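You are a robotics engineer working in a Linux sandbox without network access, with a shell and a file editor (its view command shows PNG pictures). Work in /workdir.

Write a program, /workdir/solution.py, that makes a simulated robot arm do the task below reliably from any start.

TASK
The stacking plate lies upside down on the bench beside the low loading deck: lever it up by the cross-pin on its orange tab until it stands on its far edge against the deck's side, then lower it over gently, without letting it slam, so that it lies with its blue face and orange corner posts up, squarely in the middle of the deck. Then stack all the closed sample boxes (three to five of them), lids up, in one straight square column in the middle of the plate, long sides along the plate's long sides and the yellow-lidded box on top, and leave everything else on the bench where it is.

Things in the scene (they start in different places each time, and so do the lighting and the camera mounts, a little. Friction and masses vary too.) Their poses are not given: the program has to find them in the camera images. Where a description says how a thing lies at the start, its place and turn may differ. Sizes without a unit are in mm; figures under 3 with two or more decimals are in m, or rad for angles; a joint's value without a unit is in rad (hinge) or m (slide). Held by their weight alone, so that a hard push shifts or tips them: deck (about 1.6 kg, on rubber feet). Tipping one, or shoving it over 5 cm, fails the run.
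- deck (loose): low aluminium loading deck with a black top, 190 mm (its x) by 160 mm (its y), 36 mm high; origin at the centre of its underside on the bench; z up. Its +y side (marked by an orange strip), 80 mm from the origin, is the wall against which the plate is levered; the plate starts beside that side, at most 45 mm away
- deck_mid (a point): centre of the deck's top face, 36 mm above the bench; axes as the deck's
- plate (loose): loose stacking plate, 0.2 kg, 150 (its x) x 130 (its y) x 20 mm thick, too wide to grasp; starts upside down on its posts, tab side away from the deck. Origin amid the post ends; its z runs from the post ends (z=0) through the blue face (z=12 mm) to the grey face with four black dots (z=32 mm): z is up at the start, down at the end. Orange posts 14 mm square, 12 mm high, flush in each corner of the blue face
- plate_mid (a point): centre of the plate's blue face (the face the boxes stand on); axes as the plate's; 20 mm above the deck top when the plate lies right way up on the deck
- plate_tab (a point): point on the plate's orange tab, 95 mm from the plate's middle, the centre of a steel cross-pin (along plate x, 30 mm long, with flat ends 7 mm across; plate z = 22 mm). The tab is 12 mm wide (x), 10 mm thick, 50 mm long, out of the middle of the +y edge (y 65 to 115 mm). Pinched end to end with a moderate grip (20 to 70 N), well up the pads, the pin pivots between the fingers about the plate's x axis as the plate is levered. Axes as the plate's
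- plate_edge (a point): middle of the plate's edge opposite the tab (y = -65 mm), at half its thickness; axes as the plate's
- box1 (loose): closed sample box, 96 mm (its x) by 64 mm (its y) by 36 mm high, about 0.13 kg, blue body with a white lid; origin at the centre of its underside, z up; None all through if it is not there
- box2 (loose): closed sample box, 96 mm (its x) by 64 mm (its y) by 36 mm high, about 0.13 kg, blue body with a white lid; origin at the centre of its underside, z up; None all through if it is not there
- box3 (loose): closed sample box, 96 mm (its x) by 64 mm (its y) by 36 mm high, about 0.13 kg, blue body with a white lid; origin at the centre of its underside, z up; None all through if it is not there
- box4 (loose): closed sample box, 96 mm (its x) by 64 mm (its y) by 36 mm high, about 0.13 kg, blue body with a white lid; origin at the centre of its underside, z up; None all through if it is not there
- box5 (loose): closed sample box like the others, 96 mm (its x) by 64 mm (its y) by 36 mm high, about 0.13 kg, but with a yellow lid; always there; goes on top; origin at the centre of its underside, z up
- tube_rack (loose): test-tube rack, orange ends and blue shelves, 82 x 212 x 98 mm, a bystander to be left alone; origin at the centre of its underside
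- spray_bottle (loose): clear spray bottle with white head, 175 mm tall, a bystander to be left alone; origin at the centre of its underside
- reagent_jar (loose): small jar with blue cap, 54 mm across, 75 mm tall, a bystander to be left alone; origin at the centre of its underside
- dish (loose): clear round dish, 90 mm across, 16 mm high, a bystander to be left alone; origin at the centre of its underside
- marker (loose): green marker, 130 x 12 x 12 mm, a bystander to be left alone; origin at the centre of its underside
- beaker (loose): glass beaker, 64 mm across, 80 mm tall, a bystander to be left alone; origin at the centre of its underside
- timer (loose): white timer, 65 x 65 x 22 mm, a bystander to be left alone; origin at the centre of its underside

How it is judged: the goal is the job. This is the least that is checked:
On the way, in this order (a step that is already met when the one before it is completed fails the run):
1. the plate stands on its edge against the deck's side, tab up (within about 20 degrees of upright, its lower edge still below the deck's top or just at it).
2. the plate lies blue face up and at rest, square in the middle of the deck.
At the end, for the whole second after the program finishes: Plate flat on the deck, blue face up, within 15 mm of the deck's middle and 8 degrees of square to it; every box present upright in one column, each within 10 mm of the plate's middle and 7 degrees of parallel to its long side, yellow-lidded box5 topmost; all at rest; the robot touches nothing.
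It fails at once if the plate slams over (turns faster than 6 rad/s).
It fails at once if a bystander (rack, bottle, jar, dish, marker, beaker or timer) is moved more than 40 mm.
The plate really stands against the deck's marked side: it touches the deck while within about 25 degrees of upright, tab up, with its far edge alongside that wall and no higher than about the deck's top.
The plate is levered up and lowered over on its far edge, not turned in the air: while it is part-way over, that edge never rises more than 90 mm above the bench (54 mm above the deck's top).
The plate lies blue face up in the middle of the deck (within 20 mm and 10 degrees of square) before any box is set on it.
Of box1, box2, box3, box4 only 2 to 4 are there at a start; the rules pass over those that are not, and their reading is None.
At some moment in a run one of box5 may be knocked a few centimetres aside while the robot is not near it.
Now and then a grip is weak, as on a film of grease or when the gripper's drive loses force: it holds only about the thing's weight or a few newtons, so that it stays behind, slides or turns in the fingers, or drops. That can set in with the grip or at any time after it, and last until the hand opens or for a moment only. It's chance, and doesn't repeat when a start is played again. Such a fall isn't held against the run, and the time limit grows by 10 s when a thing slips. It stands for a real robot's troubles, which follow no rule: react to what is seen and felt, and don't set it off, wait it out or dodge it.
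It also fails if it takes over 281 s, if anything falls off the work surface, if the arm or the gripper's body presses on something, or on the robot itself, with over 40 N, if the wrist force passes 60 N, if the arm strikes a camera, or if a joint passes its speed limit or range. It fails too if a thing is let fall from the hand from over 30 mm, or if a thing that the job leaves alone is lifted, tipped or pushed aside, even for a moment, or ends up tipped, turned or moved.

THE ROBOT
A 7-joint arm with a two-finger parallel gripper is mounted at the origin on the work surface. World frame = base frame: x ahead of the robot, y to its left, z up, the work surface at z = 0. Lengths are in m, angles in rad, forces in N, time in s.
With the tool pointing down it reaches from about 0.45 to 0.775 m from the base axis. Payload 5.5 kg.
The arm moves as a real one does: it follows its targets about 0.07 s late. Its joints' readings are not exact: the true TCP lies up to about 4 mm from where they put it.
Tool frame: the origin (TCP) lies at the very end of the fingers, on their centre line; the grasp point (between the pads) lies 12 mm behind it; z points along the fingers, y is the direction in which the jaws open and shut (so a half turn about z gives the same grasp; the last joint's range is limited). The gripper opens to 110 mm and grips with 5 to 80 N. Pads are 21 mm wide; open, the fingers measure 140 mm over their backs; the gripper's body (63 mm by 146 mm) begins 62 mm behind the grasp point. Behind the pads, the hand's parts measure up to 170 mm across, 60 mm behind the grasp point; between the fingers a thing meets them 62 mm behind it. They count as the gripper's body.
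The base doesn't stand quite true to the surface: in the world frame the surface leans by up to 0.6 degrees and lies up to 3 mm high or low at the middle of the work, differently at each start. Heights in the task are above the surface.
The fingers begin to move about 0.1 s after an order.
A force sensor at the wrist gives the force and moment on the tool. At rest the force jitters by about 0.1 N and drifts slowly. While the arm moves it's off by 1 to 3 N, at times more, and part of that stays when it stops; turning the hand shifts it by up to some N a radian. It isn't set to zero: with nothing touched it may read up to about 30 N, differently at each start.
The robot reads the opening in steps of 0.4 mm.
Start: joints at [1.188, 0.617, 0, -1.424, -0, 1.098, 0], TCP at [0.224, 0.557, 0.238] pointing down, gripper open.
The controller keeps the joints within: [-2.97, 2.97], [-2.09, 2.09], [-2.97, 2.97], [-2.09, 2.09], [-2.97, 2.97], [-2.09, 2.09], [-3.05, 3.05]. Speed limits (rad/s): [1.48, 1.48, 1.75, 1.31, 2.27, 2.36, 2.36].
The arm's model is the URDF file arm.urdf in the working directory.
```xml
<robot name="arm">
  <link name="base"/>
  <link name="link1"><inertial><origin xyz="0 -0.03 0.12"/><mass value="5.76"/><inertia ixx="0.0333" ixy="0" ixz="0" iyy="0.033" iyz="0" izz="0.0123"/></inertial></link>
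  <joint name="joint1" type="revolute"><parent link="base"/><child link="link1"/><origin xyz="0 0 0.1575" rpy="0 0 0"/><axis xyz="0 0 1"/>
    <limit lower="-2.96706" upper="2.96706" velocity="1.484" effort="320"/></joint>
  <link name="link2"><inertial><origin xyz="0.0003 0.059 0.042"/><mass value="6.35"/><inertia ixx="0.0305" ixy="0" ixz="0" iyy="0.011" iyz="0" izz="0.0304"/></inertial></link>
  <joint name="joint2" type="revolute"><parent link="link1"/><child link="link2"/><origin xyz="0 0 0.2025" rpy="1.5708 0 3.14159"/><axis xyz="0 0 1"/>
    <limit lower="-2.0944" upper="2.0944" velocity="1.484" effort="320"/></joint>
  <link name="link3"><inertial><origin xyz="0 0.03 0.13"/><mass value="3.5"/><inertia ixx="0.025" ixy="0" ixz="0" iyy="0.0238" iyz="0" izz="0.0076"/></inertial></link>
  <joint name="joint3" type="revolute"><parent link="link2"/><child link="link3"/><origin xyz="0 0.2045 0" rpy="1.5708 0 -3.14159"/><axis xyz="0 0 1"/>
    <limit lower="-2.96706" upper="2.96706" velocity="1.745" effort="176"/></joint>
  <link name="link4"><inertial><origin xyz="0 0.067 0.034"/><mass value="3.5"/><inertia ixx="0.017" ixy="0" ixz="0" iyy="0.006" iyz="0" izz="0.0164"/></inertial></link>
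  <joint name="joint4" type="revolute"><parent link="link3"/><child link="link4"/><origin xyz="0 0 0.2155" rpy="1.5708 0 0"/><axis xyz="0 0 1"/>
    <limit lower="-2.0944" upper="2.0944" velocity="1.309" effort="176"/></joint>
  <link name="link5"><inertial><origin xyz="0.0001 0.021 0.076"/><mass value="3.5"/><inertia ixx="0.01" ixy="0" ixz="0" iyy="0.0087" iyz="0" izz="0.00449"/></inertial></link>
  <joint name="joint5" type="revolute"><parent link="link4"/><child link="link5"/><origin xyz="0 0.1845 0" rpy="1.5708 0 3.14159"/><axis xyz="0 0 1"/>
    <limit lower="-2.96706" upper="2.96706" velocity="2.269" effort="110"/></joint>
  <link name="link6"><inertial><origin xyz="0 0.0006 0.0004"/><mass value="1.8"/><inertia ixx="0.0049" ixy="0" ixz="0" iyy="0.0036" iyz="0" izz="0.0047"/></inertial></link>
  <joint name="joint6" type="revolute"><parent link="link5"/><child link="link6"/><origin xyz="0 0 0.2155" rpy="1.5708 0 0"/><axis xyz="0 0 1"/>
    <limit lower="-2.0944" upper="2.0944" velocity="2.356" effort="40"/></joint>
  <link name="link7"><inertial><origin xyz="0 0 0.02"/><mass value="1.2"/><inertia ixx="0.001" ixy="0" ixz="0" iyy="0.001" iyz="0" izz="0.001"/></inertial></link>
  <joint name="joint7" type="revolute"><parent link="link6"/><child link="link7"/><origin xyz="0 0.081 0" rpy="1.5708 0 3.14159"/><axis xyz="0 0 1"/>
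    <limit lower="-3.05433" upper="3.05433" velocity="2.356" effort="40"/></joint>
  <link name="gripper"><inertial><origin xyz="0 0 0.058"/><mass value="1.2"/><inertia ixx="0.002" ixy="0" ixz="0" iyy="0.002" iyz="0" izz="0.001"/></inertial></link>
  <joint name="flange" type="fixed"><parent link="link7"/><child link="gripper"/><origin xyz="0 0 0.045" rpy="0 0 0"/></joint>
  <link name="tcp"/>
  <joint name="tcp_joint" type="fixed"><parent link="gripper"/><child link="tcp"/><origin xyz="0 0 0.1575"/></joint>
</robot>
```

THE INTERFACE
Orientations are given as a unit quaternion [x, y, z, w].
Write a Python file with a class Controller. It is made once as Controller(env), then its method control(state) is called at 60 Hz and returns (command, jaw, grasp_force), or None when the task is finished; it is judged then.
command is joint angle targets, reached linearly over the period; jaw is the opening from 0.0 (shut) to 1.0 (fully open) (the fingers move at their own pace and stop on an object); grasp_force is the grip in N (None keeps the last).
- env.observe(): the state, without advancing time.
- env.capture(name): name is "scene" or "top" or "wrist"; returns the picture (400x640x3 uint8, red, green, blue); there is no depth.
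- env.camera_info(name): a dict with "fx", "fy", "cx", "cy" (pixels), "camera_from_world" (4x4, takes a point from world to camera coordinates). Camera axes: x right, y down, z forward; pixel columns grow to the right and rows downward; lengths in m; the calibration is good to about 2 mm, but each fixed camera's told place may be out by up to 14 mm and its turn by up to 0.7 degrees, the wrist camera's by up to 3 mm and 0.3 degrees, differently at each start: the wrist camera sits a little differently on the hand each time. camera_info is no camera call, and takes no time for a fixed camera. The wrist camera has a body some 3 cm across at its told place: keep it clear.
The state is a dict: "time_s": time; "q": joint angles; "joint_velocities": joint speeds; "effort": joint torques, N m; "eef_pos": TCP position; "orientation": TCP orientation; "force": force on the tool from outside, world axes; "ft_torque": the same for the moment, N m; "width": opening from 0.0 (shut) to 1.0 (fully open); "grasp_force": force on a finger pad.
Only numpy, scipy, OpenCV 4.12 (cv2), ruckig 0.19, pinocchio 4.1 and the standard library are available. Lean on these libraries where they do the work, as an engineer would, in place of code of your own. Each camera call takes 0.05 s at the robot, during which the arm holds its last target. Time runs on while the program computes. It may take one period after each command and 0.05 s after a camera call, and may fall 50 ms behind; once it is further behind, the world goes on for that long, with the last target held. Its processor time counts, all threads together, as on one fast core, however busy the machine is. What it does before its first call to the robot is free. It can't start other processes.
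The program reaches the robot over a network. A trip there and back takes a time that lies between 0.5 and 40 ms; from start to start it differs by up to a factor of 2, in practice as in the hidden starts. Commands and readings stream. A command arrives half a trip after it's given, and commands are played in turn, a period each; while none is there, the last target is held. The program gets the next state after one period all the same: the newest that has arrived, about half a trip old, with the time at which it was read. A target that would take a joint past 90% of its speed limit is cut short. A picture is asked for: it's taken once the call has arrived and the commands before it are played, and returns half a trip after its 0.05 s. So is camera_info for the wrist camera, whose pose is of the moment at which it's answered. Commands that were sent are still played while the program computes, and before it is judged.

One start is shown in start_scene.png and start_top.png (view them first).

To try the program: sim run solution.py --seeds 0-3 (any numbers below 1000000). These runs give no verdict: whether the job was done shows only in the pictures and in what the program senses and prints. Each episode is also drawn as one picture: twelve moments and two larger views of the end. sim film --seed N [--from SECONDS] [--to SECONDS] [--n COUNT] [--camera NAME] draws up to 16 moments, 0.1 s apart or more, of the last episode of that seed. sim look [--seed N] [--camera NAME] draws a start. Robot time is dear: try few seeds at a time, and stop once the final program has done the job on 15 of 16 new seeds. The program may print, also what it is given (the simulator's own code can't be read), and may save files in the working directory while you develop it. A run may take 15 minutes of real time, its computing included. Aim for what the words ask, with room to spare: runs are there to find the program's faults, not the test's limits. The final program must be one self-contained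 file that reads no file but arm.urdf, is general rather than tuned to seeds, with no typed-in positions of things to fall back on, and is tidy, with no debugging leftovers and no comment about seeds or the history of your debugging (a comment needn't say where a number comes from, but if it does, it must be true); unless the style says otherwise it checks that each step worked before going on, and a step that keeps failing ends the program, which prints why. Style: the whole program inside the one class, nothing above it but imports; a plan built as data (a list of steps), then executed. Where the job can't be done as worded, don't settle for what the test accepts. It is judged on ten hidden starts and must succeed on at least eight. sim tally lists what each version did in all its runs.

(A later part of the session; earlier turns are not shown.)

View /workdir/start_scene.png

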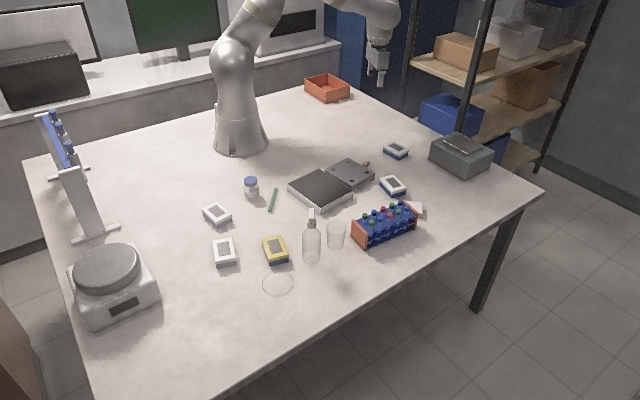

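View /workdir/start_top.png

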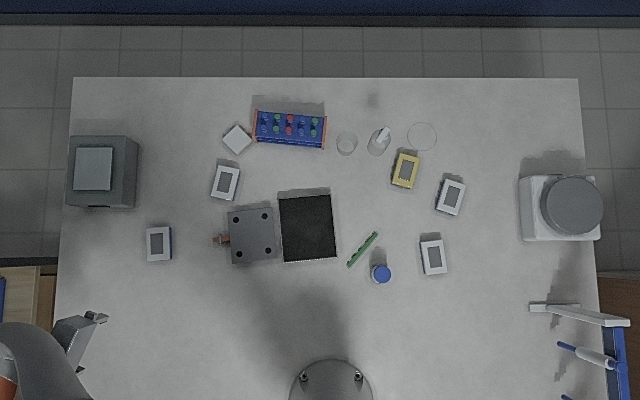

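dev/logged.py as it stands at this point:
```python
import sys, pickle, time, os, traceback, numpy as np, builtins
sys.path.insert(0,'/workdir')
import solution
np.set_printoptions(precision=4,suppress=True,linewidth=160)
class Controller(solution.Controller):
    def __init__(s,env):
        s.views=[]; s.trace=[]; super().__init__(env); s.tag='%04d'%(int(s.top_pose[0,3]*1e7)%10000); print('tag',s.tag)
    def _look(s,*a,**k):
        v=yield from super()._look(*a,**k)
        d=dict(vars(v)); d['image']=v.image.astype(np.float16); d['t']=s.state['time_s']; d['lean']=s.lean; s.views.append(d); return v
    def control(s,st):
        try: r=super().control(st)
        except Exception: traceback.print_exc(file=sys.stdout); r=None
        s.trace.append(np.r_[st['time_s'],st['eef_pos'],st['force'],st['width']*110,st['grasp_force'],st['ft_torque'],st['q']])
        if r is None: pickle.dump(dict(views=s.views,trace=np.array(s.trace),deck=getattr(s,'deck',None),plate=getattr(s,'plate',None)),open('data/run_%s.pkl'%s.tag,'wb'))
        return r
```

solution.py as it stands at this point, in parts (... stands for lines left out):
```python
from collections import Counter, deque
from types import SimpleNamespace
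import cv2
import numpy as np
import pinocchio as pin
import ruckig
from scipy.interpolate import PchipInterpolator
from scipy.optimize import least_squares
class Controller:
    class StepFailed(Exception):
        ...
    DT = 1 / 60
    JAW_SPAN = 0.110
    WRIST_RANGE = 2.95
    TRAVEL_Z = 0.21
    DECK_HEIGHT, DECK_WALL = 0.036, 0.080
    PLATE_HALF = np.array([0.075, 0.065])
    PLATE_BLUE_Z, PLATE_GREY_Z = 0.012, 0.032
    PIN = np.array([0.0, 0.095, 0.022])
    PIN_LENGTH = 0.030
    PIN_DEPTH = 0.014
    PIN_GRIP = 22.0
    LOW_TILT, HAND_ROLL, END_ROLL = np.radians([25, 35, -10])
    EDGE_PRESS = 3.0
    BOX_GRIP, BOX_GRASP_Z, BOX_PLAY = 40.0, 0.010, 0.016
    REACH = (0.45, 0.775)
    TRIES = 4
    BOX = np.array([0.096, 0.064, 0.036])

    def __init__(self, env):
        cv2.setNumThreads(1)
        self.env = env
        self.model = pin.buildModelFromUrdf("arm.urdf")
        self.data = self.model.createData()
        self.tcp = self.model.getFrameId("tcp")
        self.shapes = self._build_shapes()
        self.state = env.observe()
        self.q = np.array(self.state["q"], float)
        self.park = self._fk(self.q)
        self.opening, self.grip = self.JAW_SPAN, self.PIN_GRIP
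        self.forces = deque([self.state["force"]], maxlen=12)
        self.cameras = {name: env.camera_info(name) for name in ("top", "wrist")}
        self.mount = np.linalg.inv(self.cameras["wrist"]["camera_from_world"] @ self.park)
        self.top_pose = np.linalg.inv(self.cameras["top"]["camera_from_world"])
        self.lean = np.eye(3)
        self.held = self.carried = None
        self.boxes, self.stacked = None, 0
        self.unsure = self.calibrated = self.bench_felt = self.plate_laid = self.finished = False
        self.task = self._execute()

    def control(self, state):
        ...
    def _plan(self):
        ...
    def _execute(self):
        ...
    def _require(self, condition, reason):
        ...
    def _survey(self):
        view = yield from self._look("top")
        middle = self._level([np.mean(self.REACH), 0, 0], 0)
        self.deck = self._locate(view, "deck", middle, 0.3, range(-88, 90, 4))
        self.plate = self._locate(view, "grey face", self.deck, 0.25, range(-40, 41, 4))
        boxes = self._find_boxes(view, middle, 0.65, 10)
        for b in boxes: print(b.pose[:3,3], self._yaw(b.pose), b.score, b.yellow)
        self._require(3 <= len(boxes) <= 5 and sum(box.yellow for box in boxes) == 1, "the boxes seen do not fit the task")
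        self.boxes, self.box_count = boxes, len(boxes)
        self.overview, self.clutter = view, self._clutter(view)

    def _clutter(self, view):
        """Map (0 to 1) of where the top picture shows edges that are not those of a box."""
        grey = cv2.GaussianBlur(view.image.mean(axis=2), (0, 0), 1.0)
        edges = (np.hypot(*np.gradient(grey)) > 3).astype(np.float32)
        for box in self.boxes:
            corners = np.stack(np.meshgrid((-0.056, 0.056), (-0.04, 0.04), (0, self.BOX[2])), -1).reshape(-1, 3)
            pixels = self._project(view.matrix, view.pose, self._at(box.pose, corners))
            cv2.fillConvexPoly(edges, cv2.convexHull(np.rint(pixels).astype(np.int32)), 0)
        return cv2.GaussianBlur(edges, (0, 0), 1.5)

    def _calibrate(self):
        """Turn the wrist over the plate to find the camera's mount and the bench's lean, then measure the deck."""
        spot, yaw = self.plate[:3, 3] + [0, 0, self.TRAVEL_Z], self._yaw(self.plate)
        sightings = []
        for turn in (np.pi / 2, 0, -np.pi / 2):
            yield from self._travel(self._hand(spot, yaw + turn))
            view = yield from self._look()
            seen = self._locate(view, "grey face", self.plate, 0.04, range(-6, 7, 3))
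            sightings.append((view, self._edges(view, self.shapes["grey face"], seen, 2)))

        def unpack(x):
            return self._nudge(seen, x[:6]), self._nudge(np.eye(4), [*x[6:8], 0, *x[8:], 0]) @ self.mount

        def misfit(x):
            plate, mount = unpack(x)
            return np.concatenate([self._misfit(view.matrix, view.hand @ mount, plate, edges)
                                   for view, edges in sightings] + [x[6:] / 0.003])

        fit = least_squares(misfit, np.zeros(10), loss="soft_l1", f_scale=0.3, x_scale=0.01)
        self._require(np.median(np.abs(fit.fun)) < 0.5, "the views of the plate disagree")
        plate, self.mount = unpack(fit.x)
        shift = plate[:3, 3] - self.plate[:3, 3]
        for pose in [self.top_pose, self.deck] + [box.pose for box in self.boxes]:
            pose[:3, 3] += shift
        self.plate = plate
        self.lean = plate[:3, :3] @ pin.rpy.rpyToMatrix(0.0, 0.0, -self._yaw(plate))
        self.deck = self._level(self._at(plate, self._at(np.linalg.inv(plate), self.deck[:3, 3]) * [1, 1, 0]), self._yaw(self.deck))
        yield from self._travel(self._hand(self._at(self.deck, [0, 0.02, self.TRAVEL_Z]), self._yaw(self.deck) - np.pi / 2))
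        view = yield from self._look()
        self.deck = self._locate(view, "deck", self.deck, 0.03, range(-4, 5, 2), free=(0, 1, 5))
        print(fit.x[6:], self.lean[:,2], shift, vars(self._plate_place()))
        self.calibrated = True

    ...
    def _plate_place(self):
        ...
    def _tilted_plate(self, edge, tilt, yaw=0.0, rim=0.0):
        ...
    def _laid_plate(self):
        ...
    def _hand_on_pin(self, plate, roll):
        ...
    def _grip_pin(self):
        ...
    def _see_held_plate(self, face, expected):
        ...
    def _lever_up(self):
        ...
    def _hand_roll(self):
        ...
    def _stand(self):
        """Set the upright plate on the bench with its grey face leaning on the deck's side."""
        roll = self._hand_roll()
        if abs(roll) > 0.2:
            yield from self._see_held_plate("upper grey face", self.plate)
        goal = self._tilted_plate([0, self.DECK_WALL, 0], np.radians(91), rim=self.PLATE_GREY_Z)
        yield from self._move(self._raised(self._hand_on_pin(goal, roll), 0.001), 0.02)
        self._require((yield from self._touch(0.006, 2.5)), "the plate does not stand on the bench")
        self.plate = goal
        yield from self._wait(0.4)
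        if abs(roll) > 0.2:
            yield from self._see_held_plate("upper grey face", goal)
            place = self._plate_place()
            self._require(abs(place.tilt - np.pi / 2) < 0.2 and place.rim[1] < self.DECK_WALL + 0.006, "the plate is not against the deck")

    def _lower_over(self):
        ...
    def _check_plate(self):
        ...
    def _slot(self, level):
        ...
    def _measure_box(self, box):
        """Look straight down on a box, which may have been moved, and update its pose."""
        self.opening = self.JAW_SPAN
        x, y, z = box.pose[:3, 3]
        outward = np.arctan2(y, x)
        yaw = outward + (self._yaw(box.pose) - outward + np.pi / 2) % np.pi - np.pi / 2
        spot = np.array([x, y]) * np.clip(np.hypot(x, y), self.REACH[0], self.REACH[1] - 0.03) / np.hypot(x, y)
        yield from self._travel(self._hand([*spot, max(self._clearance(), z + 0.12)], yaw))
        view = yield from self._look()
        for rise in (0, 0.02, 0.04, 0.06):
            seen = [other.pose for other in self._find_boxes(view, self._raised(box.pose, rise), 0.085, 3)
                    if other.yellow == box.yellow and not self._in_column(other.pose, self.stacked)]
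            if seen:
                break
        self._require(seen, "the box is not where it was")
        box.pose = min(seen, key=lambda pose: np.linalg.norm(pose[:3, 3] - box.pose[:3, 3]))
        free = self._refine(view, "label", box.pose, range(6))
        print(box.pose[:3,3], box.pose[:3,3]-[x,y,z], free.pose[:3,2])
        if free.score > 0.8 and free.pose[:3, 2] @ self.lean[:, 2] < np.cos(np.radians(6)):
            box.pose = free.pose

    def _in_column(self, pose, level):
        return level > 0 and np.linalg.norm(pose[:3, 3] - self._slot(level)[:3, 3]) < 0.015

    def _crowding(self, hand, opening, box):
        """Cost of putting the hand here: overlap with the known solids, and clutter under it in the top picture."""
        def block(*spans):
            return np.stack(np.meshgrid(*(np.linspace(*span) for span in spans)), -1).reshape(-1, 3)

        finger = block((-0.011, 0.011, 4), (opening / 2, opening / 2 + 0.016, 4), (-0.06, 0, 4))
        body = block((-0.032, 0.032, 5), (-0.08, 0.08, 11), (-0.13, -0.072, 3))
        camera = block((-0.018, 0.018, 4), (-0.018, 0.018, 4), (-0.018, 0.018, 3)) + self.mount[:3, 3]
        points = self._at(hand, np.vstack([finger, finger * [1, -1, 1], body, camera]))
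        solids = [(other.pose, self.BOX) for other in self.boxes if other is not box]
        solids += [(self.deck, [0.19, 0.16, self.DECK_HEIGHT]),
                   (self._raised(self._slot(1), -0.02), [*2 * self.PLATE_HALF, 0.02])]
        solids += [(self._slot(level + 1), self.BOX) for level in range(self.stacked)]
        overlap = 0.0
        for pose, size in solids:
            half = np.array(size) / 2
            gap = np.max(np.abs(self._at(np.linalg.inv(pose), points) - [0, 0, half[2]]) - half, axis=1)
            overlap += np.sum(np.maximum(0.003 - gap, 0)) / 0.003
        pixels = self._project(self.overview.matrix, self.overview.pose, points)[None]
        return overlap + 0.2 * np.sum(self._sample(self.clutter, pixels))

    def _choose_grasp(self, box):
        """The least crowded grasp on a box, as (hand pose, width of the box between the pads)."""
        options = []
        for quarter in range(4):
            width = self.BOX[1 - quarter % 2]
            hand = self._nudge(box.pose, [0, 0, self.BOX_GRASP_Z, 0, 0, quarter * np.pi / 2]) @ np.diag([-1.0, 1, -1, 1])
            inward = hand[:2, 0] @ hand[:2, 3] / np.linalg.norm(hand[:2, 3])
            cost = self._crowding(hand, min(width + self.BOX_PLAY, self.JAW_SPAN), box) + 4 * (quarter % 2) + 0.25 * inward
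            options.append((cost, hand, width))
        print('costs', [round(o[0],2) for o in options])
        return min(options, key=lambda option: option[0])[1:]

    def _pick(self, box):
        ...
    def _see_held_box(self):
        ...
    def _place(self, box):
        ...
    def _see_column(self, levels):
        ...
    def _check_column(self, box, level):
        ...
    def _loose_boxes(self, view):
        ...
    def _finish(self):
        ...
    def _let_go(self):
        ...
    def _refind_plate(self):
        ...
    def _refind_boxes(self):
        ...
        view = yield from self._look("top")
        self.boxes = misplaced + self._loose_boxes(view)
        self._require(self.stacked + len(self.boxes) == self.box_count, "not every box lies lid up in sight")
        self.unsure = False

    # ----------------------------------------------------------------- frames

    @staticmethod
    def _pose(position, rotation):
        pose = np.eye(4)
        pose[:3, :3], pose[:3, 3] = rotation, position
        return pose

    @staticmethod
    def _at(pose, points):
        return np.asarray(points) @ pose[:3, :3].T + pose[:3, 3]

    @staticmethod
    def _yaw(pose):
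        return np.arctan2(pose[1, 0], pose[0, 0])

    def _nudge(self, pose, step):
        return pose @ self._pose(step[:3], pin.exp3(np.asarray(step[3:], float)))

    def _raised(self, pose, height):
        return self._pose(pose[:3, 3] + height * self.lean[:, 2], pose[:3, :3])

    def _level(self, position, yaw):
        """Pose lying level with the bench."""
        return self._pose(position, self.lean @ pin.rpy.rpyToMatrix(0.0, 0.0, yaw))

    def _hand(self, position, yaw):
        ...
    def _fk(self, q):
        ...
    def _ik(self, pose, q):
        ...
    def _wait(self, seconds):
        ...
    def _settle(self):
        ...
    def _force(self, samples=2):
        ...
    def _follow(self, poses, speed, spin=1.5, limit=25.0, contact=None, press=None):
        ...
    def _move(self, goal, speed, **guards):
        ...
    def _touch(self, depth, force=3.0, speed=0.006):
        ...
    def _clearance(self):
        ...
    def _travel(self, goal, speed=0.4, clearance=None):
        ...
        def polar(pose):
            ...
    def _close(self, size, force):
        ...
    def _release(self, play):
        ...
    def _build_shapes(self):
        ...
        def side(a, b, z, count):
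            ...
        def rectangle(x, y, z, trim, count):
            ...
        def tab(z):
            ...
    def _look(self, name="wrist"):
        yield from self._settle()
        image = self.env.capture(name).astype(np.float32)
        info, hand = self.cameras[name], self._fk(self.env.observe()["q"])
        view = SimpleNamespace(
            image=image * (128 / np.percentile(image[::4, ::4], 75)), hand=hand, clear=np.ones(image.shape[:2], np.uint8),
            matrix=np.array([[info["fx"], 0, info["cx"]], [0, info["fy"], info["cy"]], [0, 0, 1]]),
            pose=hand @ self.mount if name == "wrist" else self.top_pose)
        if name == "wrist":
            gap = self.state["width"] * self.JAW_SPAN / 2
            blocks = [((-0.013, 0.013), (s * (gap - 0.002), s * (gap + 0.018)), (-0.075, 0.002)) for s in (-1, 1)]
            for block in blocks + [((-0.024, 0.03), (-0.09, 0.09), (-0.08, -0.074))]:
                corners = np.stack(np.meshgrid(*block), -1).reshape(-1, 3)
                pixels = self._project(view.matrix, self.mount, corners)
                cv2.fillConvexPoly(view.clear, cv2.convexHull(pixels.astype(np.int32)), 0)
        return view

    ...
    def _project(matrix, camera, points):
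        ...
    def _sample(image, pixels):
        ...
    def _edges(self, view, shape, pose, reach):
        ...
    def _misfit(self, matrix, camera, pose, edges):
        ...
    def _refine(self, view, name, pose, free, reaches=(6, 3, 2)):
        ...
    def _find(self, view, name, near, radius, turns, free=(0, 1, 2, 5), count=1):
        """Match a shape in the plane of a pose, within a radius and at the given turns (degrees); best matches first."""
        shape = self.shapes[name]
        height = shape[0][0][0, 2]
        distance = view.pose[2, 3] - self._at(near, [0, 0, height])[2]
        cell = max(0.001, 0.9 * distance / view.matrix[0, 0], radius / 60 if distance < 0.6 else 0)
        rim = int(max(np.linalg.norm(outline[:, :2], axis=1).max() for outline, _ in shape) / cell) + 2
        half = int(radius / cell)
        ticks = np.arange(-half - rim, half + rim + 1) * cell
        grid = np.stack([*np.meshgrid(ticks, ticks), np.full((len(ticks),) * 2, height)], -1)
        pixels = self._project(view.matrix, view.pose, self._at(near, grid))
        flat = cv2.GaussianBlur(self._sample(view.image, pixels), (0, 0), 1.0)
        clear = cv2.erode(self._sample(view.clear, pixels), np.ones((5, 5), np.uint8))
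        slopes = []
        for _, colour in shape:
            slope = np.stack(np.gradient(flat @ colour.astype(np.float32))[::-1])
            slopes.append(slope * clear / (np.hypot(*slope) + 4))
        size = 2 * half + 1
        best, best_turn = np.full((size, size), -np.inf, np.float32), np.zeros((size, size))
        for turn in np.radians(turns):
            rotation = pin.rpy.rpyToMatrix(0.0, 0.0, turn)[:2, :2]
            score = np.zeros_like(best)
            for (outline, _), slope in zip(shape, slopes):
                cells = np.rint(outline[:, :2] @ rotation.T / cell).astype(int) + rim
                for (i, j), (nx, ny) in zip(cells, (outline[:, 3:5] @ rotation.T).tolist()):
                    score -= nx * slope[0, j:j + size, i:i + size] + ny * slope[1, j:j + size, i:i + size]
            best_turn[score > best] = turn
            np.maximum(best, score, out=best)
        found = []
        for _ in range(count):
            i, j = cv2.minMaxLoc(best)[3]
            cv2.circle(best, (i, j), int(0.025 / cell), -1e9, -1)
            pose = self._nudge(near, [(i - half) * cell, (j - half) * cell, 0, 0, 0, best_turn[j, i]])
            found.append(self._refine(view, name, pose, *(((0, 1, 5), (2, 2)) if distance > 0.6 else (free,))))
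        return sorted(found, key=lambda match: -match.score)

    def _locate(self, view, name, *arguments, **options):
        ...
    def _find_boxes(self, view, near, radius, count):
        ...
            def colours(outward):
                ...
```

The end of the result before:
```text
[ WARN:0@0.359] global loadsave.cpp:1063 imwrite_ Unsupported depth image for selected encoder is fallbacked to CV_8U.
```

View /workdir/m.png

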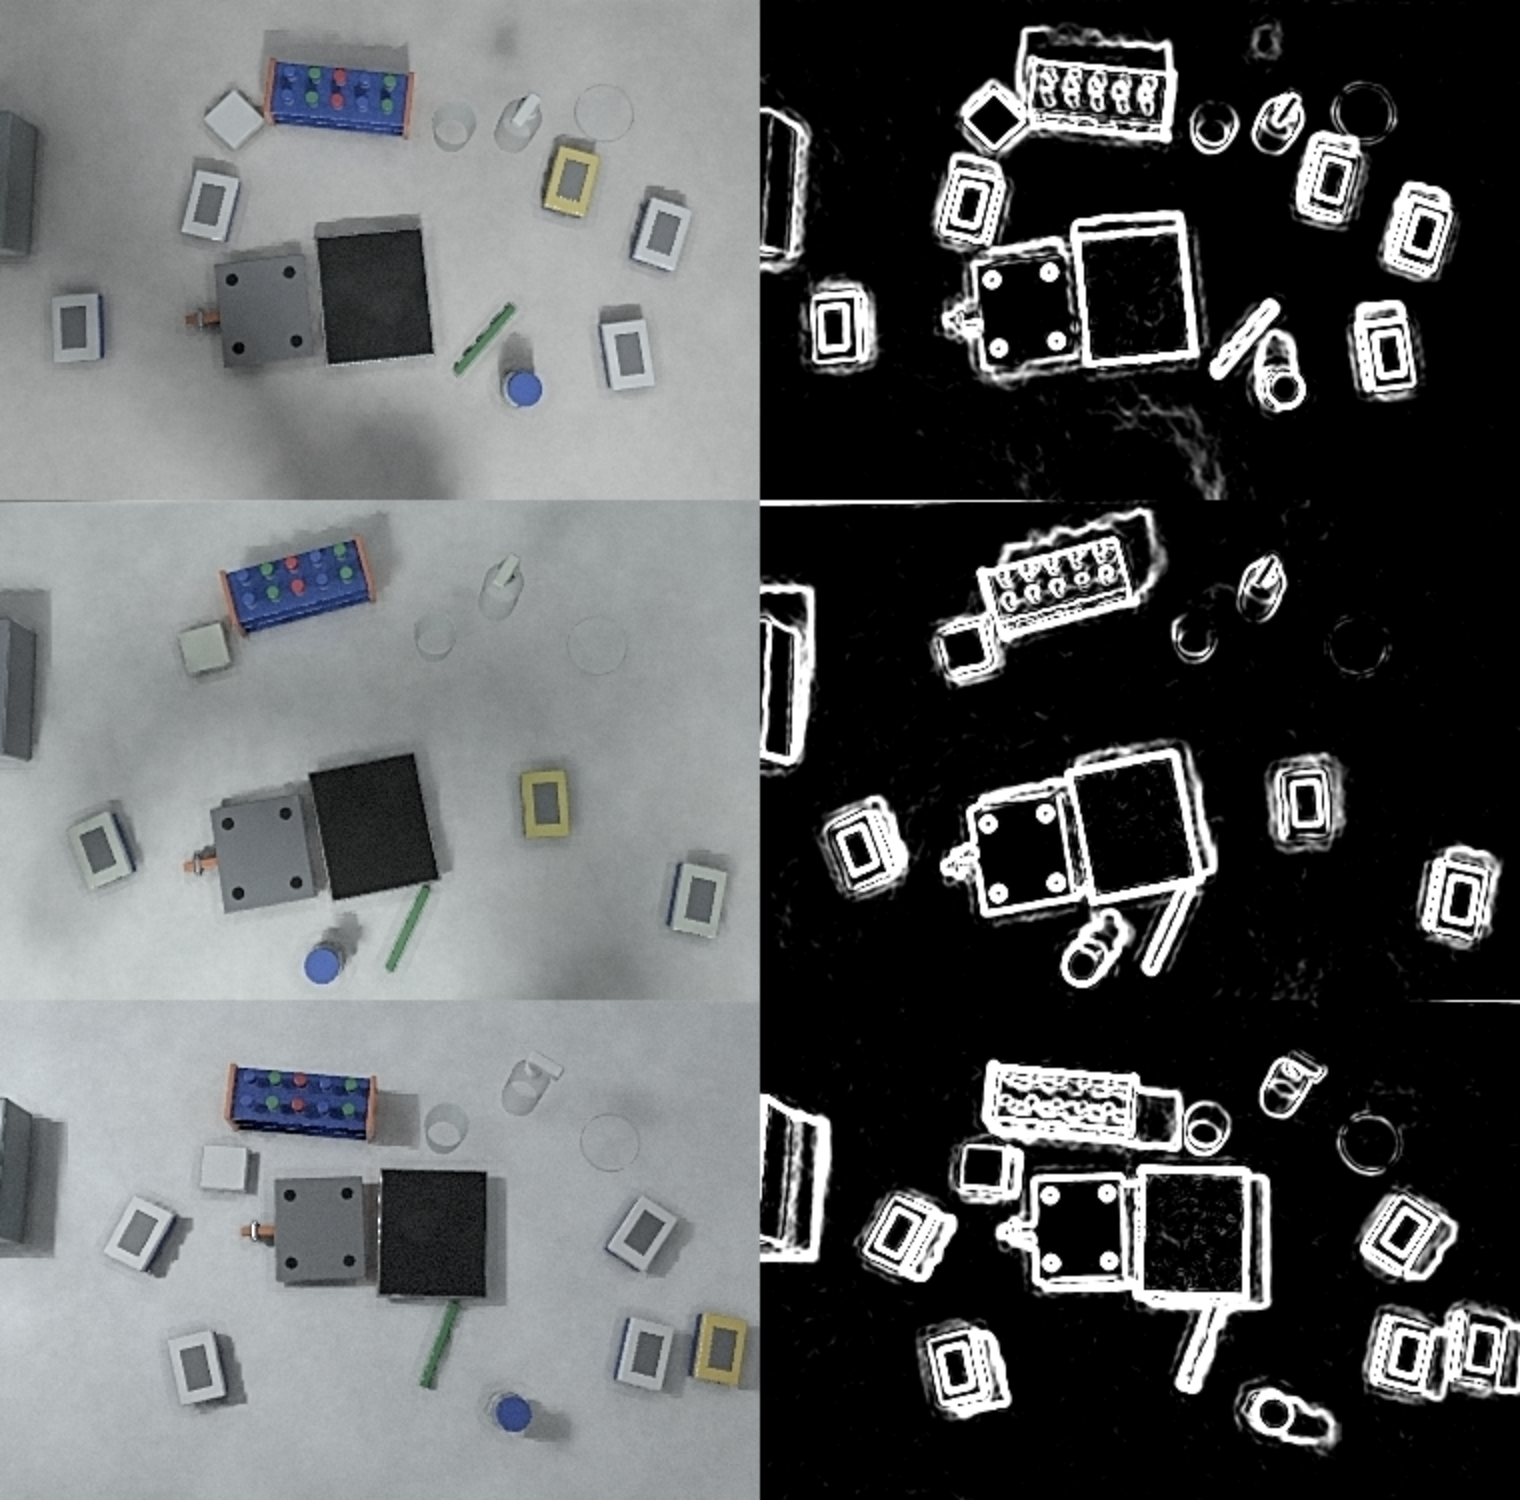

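```bash
cd /workdir; cat > dev/ed.py <<'EOF'
class Ed:
    def __init__(e): e.s=open('/workdir/solution.py').read()
    def rep(e,a,b):
        assert e.s.count(a)==1,(e.s.count(a),a)
        e.s=e.s.replace(a,b)
    def between(e,a,b,new):
        i=e.s.index(a); j=e.s.index(b,i); e.s=e.s[:i]+new+e.s[j:]
    def save(e): open('/workdir/solution.py','w').write(e.s)
EOF
cat > dev/edit3.py <<'EOF'
from ed import Ed
e=Ed()
e.rep('for name in ("top", "wrist")}','for name in ("top", "scene", "wrist")}')
e.rep('''        self.top_pose = np.linalg.inv(self.cameras["top"]["camera_from_world"])
''','''        self.fixed = {name: np.linalg.inv(self.cameras[name]["camera_from_world"]) for name in ("top", "scene")}
''')
e.rep("else self.top_pose)","else self.fixed[name])")
e.rep("[self.top_pose, self.deck]",'[self.fixed["top"], self.deck]')
e.rep('''        self.overview, self.clutter = view, self._clutter(view)
''','''        self.overviews = [view, (yield from self._look("scene"))]
        for view in self.overviews:
            view.silhouettes = self._silhouettes(view)
''')
e.between("    def _clutter(","    def _calibrate(","")
e.rep('''        print(fit.x[6:], self.lean''','''        for view in self.overviews:
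            seen = self._find(view, "deck", self.deck, 0.05, [0])[0]
            print('fixed', seen.score, self.deck[:3, 3] - seen.pose[:3, 3])
            if seen.score > 0.4:
                view.pose[:3, 3] += self.deck[:3, 3] - seen.pose[:3, 3]
        print(fit.x[6:], self.lean''')
e.between("    def _crowding(","        solids = [(other","""    def _crowding(self, hand, opening, box):
        \"\"\"How much the hand would overlap the known solids, or anything else that stands tall.\"\"\"
        def block(*spans):
            return np.stack(np.meshgrid(*(np.linspace(*span) for span in spans)), -1).reshape(-1, 3)

        finger = block((-0.011, 0.011, 4), (opening / 2, opening / 2 + 0.016, 4), (-0.06, 0, 4))
        body = block((-0.036, 0.036, 7), (-0.084, 0.084, 15), (-0.13, -0.072, 3))
        camera = block((-0.02, 0.02, 4), (-0.02, 0.02, 4), (-0.015, 0.015, 2)) + self.mount[:3, 3]
        points = self._at(hand, np.vstack([finger, finger * [1, -1, 1], body, camera]))
""")
e.between("        pixels = self._project(self.overview","    def _choose_grasp","""        return overlap + np.sum(self._occupied(points[2 * len(finger):]))

""")
e.rep("[0, 0, self.BOX_GRASP_Z, 0, 0, quarter","[0, 0, self.BOX_GRASP_Z[quarter % 2], 0, 0, quarter")
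e.rep("= 40.0, 0.010, 0.016","= 40.0, (0.012, 0.019), 0.016")
e.rep("+ 4 * (quarter % 2) + 0.25 * inward","+ 4 * (quarter % 2) + 0.5 * inward")
e.rep("np.radians(91)","np.radians(93)")
e.rep("rise), 0.085, 3)","rise), 0.1, 3)")
e.rep("distance = view.pose[2, 3] - self._at(near, [0, 0, height])[2]","distance = abs(self._at(np.linalg.inv(near), view.pose[:3, 3])[2] - height)")
e.rep("distance = abs(self._at(np.linalg.inv(near), view.pose[:3, 3])[2] - height)","distance = np.linalg.norm(self._at(near, [0, 0, height]) - view.pose[:3, 3])")
e.s+='''
    @staticmethod
    def _silhouettes(view):
        """Mask of the things in a picture, and of their shadows: its edges, closed up."""
        edges = np.hypot(*np.gradient(cv2.GaussianBlur(view.image.mean(axis=2), (0, 0), 1.0))) > 2.5
        disc = cv2.getStructuringElement(cv2.MORPH_ELLIPSE, (17, 17))
        return cv2.morphologyEx(edges.astype(np.float32), cv2.MORPH_CLOSE, disc)

    def _occupied(self, points):
        """Whether both fixed cameras show something standing all the way up to each point."""
        posts = points * np.array([[[1, 1, share]] for share in (0.2, 0.4, 0.6, 0.8, 1.0)])
        return np.min([self._sample(view.silhouettes, self._project(view.matrix, view.pose, posts))
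                       for view in self.overviews], axis=(0, 1))
'''
e.save()
EOF
(cd dev; python edit3.py); sed -i "s/s.top_pose\[0,3\]/s.fixed['top'][0,3]/; s/d=dict(vars(v));/d=dict(vars(v));/" dev/logged.py; time sim run dev/logged.py --seeds 1-4 | grep -v '^    \(deck\|grey face\|blue face\) [01]' | sed 's/np.float64//g; s/array//g'
```

```text
seed 1: ran (79.54 s, 2.17 s of it while the program computed)
  peaks (forces smoothed over 0.04 s; joint_speed as a share of its limit): {'wrist_N': 12.65, 'joint_speed': 0.65}
  printed:
    tag 3492
    0.0 survey the bench
    [ 0.3312 -0.3733  0.    ] -0.24068466972771307 1.0 False
    [0.4182 0.4827 0.    ] 0.3881904452722838 1.0 False
    [ 0.4716 -0.1611  0.    ] 0.03897277411271281 1.0 True
    1.1 calibrate the wrist camera
    fixed 1.0 [-0.0011  0.0004  0.    ]
    fixed 0.7916666666666666 [-0.0097  0.0009  0.0001]
    [-0.0008 -0.0023  0.0002 -0.0002] [0.0081 0.0057 1.    ] [ 0.01   -0.0212  0.0006] {'tilt': (0.0), 'yaw': (-0.02166707240446909), 'foot': ([-0.0052,  0.0995,  0.    ]), 'rim': ([-0.0052,  0.0995,  0.032 ]), 'middle': ([-0.0038,  0.1645,  0.012 ])}
    7.7 grip the pin
    bench -0.00013848808621024205
    14.0 lever the plate up
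    0.9333333333333333 1 [ 0.0005 -0.0004 -0.014 ] {'tilt': (0.4288487954780016), 'yaw': (0.0024310233768790857), 'foot': ([-0.0003,  0.1128,  0.0007]), 'rim': ([-0.0002,  0.0995,  0.0298]), 'middle': ([-0.0003,  0.1669,  0.0386])}
    21.8 stand the plate against the deck
    0.8222222222222222 7 [ 0.0005 -0.0003 -0.0137] {'tilt': (1.570015700067656), 'yaw': (0.0003803122001556124), 'foot': ([ 0.0004,  0.1131, -0.0013]), 'rim': ([ 0.0005,  0.0811, -0.0012]), 'middle': ([0.0003, 0.1011, 0.0637])}
    0.8222222222222222 7 [ 0.0005 -0.0003 -0.0136] {'tilt': (1.642142952989306), 'yaw': (-8.361652976158449e-05), 'foot': ([0.0002, 0.1152, 0.0008]), 'rim': ([ 0.0002,  0.0833, -0.0015]), 'middle': ([0.    , 0.0986, 0.0648])}
    24.5 lower the plate over
    31.2 check the plate
    {'tilt': (3.141592653589793), 'yaw': (0.0047662581452569495), 'foot': ([0.0008, 0.0646, 0.068 ]), 'rim': ([0.0008, 0.0646, 0.036 ]), 'middle': ([ 0.0011, -0.0004,  0.056 ])}
    33.8 pick box 1
    [ 0.3363 -0.3952  0.0005] [-0.0048 -0.0007 -0.0001] [0.0148 0.0084 0.9999]
    costs [(10.29), (25.15), (11.1), (24.56)]
    held 1.0 [-0.0003 -0.0002  0.0118] [-0.1813  0.5675  0.0532]
    39.4 place box 1
    held 1.0 [ 0.0002 -0.0005  0.0115] [-0.3053  0.6476  0.1269]
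    placed True [-0.     -0.     -0.0006]
    46.1 check box 1
    column 1 [ 0.     -0.0001 -0.0012] -0.020502225256779427 1.0
    47.2 pick box 2
    [ 0.4294  0.4614 -0.0006] [ 0.0013 -0.0001 -0.0012] [0.0302 0.0247 0.9992]
    costs [(28.18), (15.35), (29.09), (15.77)]
    held 1.0 [-0.0008  0.0002  0.0192] [0.0412 0.5846 0.1127]
    54.3 place box 2
    held 1.0 [-0.0008  0.0002  0.0192] [0.0065 0.0638 0.0053]
    placed True [-0.     -0.0001 -0.0012]
    60.6 check box 2
    column 2 [-0.0002 -0.0005 -0.0014] 0.023238246236116762 1.0
    63.0 pick box 3
    [ 0.452  -0.2214  0.0022] [-0.0295 -0.0391  0.0016] [0.0295 0.0091 0.9995]
    costs [(3.34), (18.3), (4.22), (17.83)]
    held 1.0 [ 0.0013 -0.0002  0.0133] [0.1564 1.6032 0.1011]
    68.5 place box 3
    held 1.0 [ 0.0008 -0.      0.0136] [ 0.3535 -0.7117 -0.0736]
    placed True [-0.  0.  0.]
    74.1 check box 3
    column 3 [-0.     -0.0004  0.    ] 0.011778474158663677 1.0
    75.2 check the finished job
    final [([-0.0005, -0.0019, -0.    ])]
    Done: 3 boxes stacked on the plate.
seed 2: ran (111.4 s, 2.08 s of it while the program computed)
  peaks (forces smoothed over 0.04 s; joint_speed as a share of its limit): {'wrist_N': 13.11, 'joint_speed': 0.65}
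  printed:
    tag 6840
    0.0 survey the bench
    [ 0.6021 -0.3355  0.    ] -0.5965601782423121 1.0 False
    [ 0.4243 -0.3354  0.    ] -0.2416359787143766 1.0 False
    [0.5899 0.4099 0.    ] -0.43853175121084004 1.0 False
    [0.3963 0.3149 0.    ] 0.2582860477028243 1.0 False
    [ 0.4329 -0.4453  0.    ] -0.18708214874527931 1.0 True
    0.9 calibrate the wrist camera
    fixed 0.9916666666666667 [-0.001   0.0023  0.    ]
    fixed 0.75 [ 0.0036 -0.0126 -0.    ]
    [-0.0016  0.0007 -0.0007 -0.0001] [ 0.     -0.0008  1.    ] [-0.014  -0.0071 -0.0015] {'tilt': (0.0), 'yaw': (0.0594193471980322), 'foot': ([ 0.0087,  0.1015, -0.    ]), 'rim': ([0.0087, 0.1015, 0.032 ]), 'middle': ([0.0049, 0.1664, 0.012 ])}
    8.1 grip the pin
    bench 0.0009785529301470231
    14.5 lever the plate up
    0.8555555555555555 1 [ 0.0011  0.0002 -0.0141] {'tilt': (0.42537276217205156), 'yaw': (0.01008807510210033), 'foot': ([0.0014, 0.113 , 0.0009]), 'rim': ([0.0016, 0.0998, 0.03  ]), 'middle': ([0.0009, 0.1673, 0.0386])}
    22.4 stand the plate against the deck
    0.8111111111111111 7 [ 0.0011  0.0001 -0.0134] {'tilt': (1.5673825079554327), 'yaw': (0.005481857384287194), 'foot': ([-0.    ,  0.1129, -0.0018]), 'rim': ([ 0.0001,  0.0809, -0.0016]), 'middle': ([-0.    ,  0.1011,  0.0633])}
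    0.8111111111111111 7 [ 0.0012  0.0002 -0.0132] {'tilt': (1.6410397869809046), 'yaw': (0.0029010362699524433), 'foot': ([0.0006, 0.115 , 0.0005]), 'rim': ([ 0.0008,  0.0831, -0.0017]), 'middle': ([0.0004, 0.0985, 0.0645])}
    25.0 lower the plate over
    31.8 check the plate
    {'tilt': (3.141592653589793), 'yaw': (-0.010030307537926485), 'foot': ([0.0018, 0.0642, 0.068 ]), 'rim': ([0.0018, 0.0642, 0.036 ]), 'middle': ([ 0.0012, -0.0008,  0.056 ])}
    34.5 pick box 1
    [ 0.5874 -0.339  -0.0037] [-0.0008  0.0037 -0.0023] [ 0.0217 -0.0119  0.9997]
    costs [(75.4), (61.15), (76.4), (61.21)]
    held 1.0 [-0.0014  0.0006  0.0192] [0.2679 0.5273 0.0339]
    41.0 place box 1
    held 1.0 [-0.0014 -0.0004  0.0187] [-0.0298 -1.7673  0.0063]
    placed True [ 0.     -0.      0.0008]
    46.8 check box 1
    column 1 [ 0.0001 -0.0007 -0.0002] -0.1644427402704988 1.0
    49.2 pick box 2
    [ 0.4101 -0.338  -0.0045] [-0.0002  0.0045 -0.003 ] [0.0174 0.0135 0.9998]
    costs [(8.24), (20.3), (9.14), (19.86)]
    held 1.0 [-0.0008  0.0003  0.0116] [ 0.0971 -0.2303 -0.0802]
    54.9 place box 2
    held 1.0 [-0.0008  0.0002  0.0117] [-0.0202 -0.0835 -0.0203]
    placed True [-0.     -0.     -0.0007]
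    61.1 check box 2
    column 2 [-0.0002 -0.0004 -0.0005] 0.07564078387639675 1.0
    62.1 pick box 3
    [ 0.5768  0.4001 -0.0002] [ 0.0009 -0.0027  0.0013] [ 0.0579 -0.0256  0.998 ]
    costs [(19.07), (20.45), (19.57), (21.31)]
    held 1.0 [0.0007 0.0001 0.0116] [-0.2038 -0.1244  0.0011]
    67.8 place box 3
    held 1.0 [0.0009 0.     0.0114] [-0.2869  0.2752  0.0155]
    placed True [ 0.     -0.     -0.0014]
    74.2 check box 3
    column 3 [ 0.     -0.0002 -0.0019] -0.09131962714848305 1.0
    75.2 pick box 4
    [ 0.3847  0.3068 -0.0015] [ 0.0024 -0.001  -0.0001] [ 0.0085 -0.0014  1.    ]
    costs [(14.63), (8.86), (15.55), (9.26)]
    held 1.0 [-0.0006  0.0002  0.0174] [ 0.2788 -0.4093  0.0398]
    82.1 place box 4
    held 1.0 [-0.0006 -0.0005  0.017 ] [-0.1327 -1.1601 -0.011 ]
    placed True [ 0.0001 -0.      0.0002]
    87.9 check box 4
    column 4 [-0.0004 -0.     -0.0019] -0.10931930368153407 1.0
    90.3 pick box 5
    [ 0.4573 -0.4759 -0.0061] [ 0.0384 -0.0235 -0.0046] [ 0.0546 -0.036   0.9979]
    costs [(32.99), (17.3), (33.81), (16.72)]
    held 1.0 [ 0.0007 -0.0001  0.018 ] [ 0.4066  0.5729 -0.0022]
    97.4 place box 5
    held 0.9512195121951219 [ 0.0006 -0.0008  0.0176] [-0.141   1.4654 -0.085 ]
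    placed True [ 0.     -0.      0.0009]
    104.1 check box 5
    column 5 [-0.0003 -0.0005 -0.0007] -0.11823476222866384 1.0
    106.4 check the finished job
    final [([-0.0024, -0.0017,  0.    ])]
    Done: 5 boxes stacked on the plate.
seed 3: ran (80.56 s, 1.88 s of it while the program computed)
  peaks (forces smoothed over 0.04 s; joint_speed as a share of its limit): {'wrist_N': 13.89, 'joint_speed': 0.65}
  printed:
    tag 8698
    0.0 survey the bench
    [0.5654 0.2847 0.    ] -0.6734717071080707 1.0 False
    [ 0.5913 -0.4164  0.    ] 0.49913321123073595 1.0 True
    [ 0.3946 -0.343   0.    ] -0.05750015222621138 1.0 False
    1.1 calibrate the wrist camera
    fixed 1.0 [-0.002   0.0008 -0.    ]
    fixed 0.9 [-0.0122  0.0059 -0.0001]
    [ 0.0005 -0.0003  0.0004 -0.0001] [-0.0072  0.0012  1.    ] [-0.0027  0.0063 -0.0028] {'tilt': (0.0), 'yaw': (0.04757868595670341), 'foot': ([-0.0071,  0.1002,  0.    ]), 'rim': ([-0.0071,  0.1002,  0.032 ]), 'middle': ([-0.0102,  0.1652,  0.012 ])}
    8.5 grip the pin
    bench -0.0009324408216280274
    15.1 lever the plate up
    0.9777777777777777 1 [ 0.0003 -0.0006 -0.0141] {'tilt': (0.42906946793718803), 'yaw': (0.00963524214762529), 'foot': ([0.0006, 0.1127, 0.0009]), 'rim': ([0.0008, 0.0994, 0.03  ]), 'middle': ([0.0001, 0.1668, 0.0388])}
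    22.9 stand the plate against the deck
    0.8888888888888888 1 [ 0.0005 -0.0006 -0.0133] {'tilt': (1.5686327295077134), 'yaw': (0.0007240521995141781), 'foot': ([ 0.0008,  0.1133, -0.0016]), 'rim': ([ 0.0008,  0.0813, -0.0015]), 'middle': ([0.0005, 0.1014, 0.0635])}
    0.8222222222222222 7 [ 0.0006 -0.0006 -0.0134] {'tilt': (1.6437281247243911), 'yaw': (-0.0019485483447279448), 'foot': ([0.0012, 0.1154, 0.0008]), 'rim': ([ 0.0011,  0.0835, -0.0015]), 'middle': ([0.0007, 0.0987, 0.0648])}
    25.4 lower the plate over
    32.0 check the plate
    {'tilt': (3.141592653589793), 'yaw': (-0.004645543174414723), 'foot': ([0.0023, 0.0645, 0.068 ]), 'rim': ([0.0023, 0.0645, 0.036 ]), 'middle': ([ 0.002 , -0.0005,  0.056 ])}
    34.9 pick box 1
    [ 0.5647  0.2895 -0.002 ] [ 0.002  -0.0015  0.0007] [0.0139 0.0059 0.9999]
    costs [(11.99), (18.16), (12.4), (19.07)]
    held 1.0 [-0.0002 -0.0006  0.0123] [ 0.0554 -0.5512 -0.0189]
    40.5 place box 1
    held 1.0 [ 0.     -0.0004  0.0122] [ 0.3254  0.343  -0.0272]
    placed True [0.     0.     0.0002]
    47.1 check box 1
    column 1 [-0.0003 -0.0002  0.0004] -0.028014989063916217 1.0
    48.1 pick box 2
    [ 0.3904 -0.3338 -0.0076] [-0.0015  0.0029 -0.0048] [0.0138 0.0021 0.9999]
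    costs [(13.18), (20.32), (13.97), (19.7)]
    held 1.0 [-0.001  -0.0001  0.0112] [ 0.4171 -0.2039  0.062 ]
    53.5 place box 2
    held 1.0 [-0.0012 -0.0001  0.0114] [-0.0105 -0.262  -0.0637]
    placed True [-0.     -0.     -0.0013]
    59.3 check box 2
    column 2 [-0.0003 -0.0003 -0.0013] -0.02435656923731524 1.0
    60.3 pick box 3
    [ 0.5406 -0.4103 -0.0044] [-0.048  -0.0002 -0.0016] [ 0.0012 -0.0122  0.9999]
    costs [(56.36), (70.3), (52.77), (69.38)]
    held 1.0 [-0.0001 -0.0007  0.0122] [ 0.0245 -0.0191 -0.0618]
    67.9 place box 3
    held 1.0 [ 0.0002 -0.0002  0.0124] [-0.6291 -0.1537 -0.0451]
    placed True [-0.0001  0.     -0.0001]
    74.4 check box 3
    column 3 [-0.0004 -0.0003  0.0003] 0.012503606854627862 1.0
    75.5 check the finished job
    final [([-0.0014,  0.0001,  0.    ])]
    Done: 3 boxes stacked on the plate.
seed 4: ran (92.37 s, 2.05 s of it while the program computed)
  peaks (forces smoothed over 0.04 s; joint_speed as a share of its limit): {'wrist_N': 14.02, 'joint_speed': 0.65}
  printed:
    tag 1578
    0.0 survey the bench
    [ 0.583  -0.2808  0.    ] 0.18665505139426783 1.0 False
    [ 0.4268 -0.2909  0.    ] 0.26382912088925614 1.0 False
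    [0.4493 0.3807 0.    ] -0.09441580260664818 1.0 True
    [0.6091 0.3439 0.    ] 0.1741107219394255 1.0 False
    1.0 calibrate the wrist camera
    fixed 0.95 [ 0.0014 -0.0007 -0.    ]
    fixed 0.7333333333333333 [ 0.0216 -0.0094 -0.0001]
    [ 0.0008 -0.0002  0.     -0.0001] [0.0084 0.006  0.9999] [ 0.0071 -0.0057 -0.0004] {'tilt': (0.0), 'yaw': (0.049579263598168284), 'foot': ([ 0.0065,  0.1052, -0.    ]), 'rim': ([0.0065, 0.1052, 0.032 ]), 'middle': ([0.0033, 0.1701, 0.012 ])}
    8.0 grip the pin
    bench 0.002613943887629283
    14.4 lever the plate up
    0.9777777777777777 1 [ 0.0003 -0.0004 -0.014 ] {'tilt': (0.4294969951885448), 'yaw': (0.015540405943193234), 'foot': ([0.0016, 0.1127, 0.0007]), 'rim': ([0.0018, 0.0994, 0.0298]), 'middle': ([0.0008, 0.1668, 0.0387])}
    22.2 stand the plate against the deck
    0.7666666666666667 7 [ 0.0004 -0.0003 -0.0131] {'tilt': (1.5715902095341674), 'yaw': (0.005539891402071895), 'foot': ([ 0.0009,  0.1137, -0.0017]), 'rim': ([ 0.0011,  0.0817, -0.0017]), 'middle': ([0.0006, 0.1017, 0.0633])}
    0.8444444444444444 7 [ 0.0004 -0.0003 -0.0129] {'tilt': (1.6432569031562063), 'yaw': (0.003802732185020702), 'foot': ([0.0013, 0.1154, 0.0005]), 'rim': ([ 0.0014,  0.0835, -0.0018]), 'middle': ([0.0008, 0.0987, 0.0645])}
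    24.8 lower the plate over
    31.5 check the plate
    {'tilt': (3.141592653589793), 'yaw': (-0.008299845392754225), 'foot': ([0.0021, 0.0648, 0.068 ]), 'rim': ([0.0021, 0.0648, 0.036 ]), 'middle': ([ 0.0016, -0.0002,  0.056 ])}
    34.1 pick box 1
    [ 0.5929 -0.2879  0.0031] [ 0.0029 -0.0014  0.0035] [0.0049 0.0159 0.9999]
    costs [(42.32), (74.26), (40.26), (69.65)]
    held 0.9821428571428571 [-0.0007  0.0004  0.0126] [-1.2393  0.4796  0.0568]
    41.3 place box 1
    held 0.9523809523809523 [-0.0004 -0.0006  0.012 ] [ 1.636  -0.4767  0.1243]
    placed True [0.     0.     0.0007]
    48.2 check box 1
    column 1 [-0.0001  0.0001  0.0003] -0.04160765649463101 1.0
    49.2 pick box 2
    [ 0.4352 -0.2983  0.0026] [ 0.0013 -0.0017  0.003 ] [0.0303 0.0054 0.9995]
    costs [(7.86), (15.02), (8.5), (14.25)]
    held 0.9523809523809523 [0.     0.0001 0.0117] [0.3399 1.1757 0.0473]
    54.7 place box 2
    held 0.9523809523809523 [-0.0002  0.0001  0.0118] [ 0.1302 -0.3512 -0.0167]
    placed True [-0.     0.    -0.001]
    60.5 check box 2
    column 2 [-0.0001 -0.0004 -0.0012] 0.11887234484683026 1.0
    61.6 pick box 3
    [0.6162 0.3407 0.0012] [-0.      0.0024  0.0017] [ 0.0205 -0.0097  0.9997]
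    costs [(55.82), (56.93), (56.77), (61.36)]
    held 0.9523809523809523 [-0.     -0.0006  0.012 ] [-0.4959  0.4873  0.1227]
    67.2 place box 3
    held 0.9523809523809523 [ 0.0001 -0.0007  0.0118] [-0.1983  0.214   0.0759]
    placed True [ 0.     -0.      0.0001]
    73.3 check box 3
    column 3 [-0.0002  0.0001  0.    ] -0.03310701266932602 1.0
    74.4 pick box 4
    [0.4549 0.3761 0.0021] [-0.0014  0.0011  0.0026] [ 0.0214 -0.0041  0.9998]
    costs [(16.82), (20.31), (17.55), (21.0)]
    held 0.9117647058823529 [-0.0022  0.0019  0.0143] [ 2.8397 -3.6894 -1.1109]
    80.2 place box 4
    held 0.9523809523809523 [ 0.0002 -0.0001  0.0122] [-2.5713  3.8085  1.1278]
    placed True [-0.      0.0001 -0.0004]
    86.5 check box 4
    column 4 [-0.0003 -0.0003 -0.0006] -0.04354840476771291 1.0
    87.4 check the finished job
    final [([-0.0007, -0.0005,  0.    ])]
    Done: 4 boxes stacked on the plate.
seed 1 drawn, picture: /workdir/pics/film_8_1.png
seed 2 drawn, picture: /workdir/pics/film_8_2.png
seed 3 drawn, picture: /workdir/pics/film_8_3.png
seed 4 drawn, picture: /workdir/pics/film_8_4.png
4 run

real	4m6.179s
user	0m0.095s
sys	0m0.035s
```

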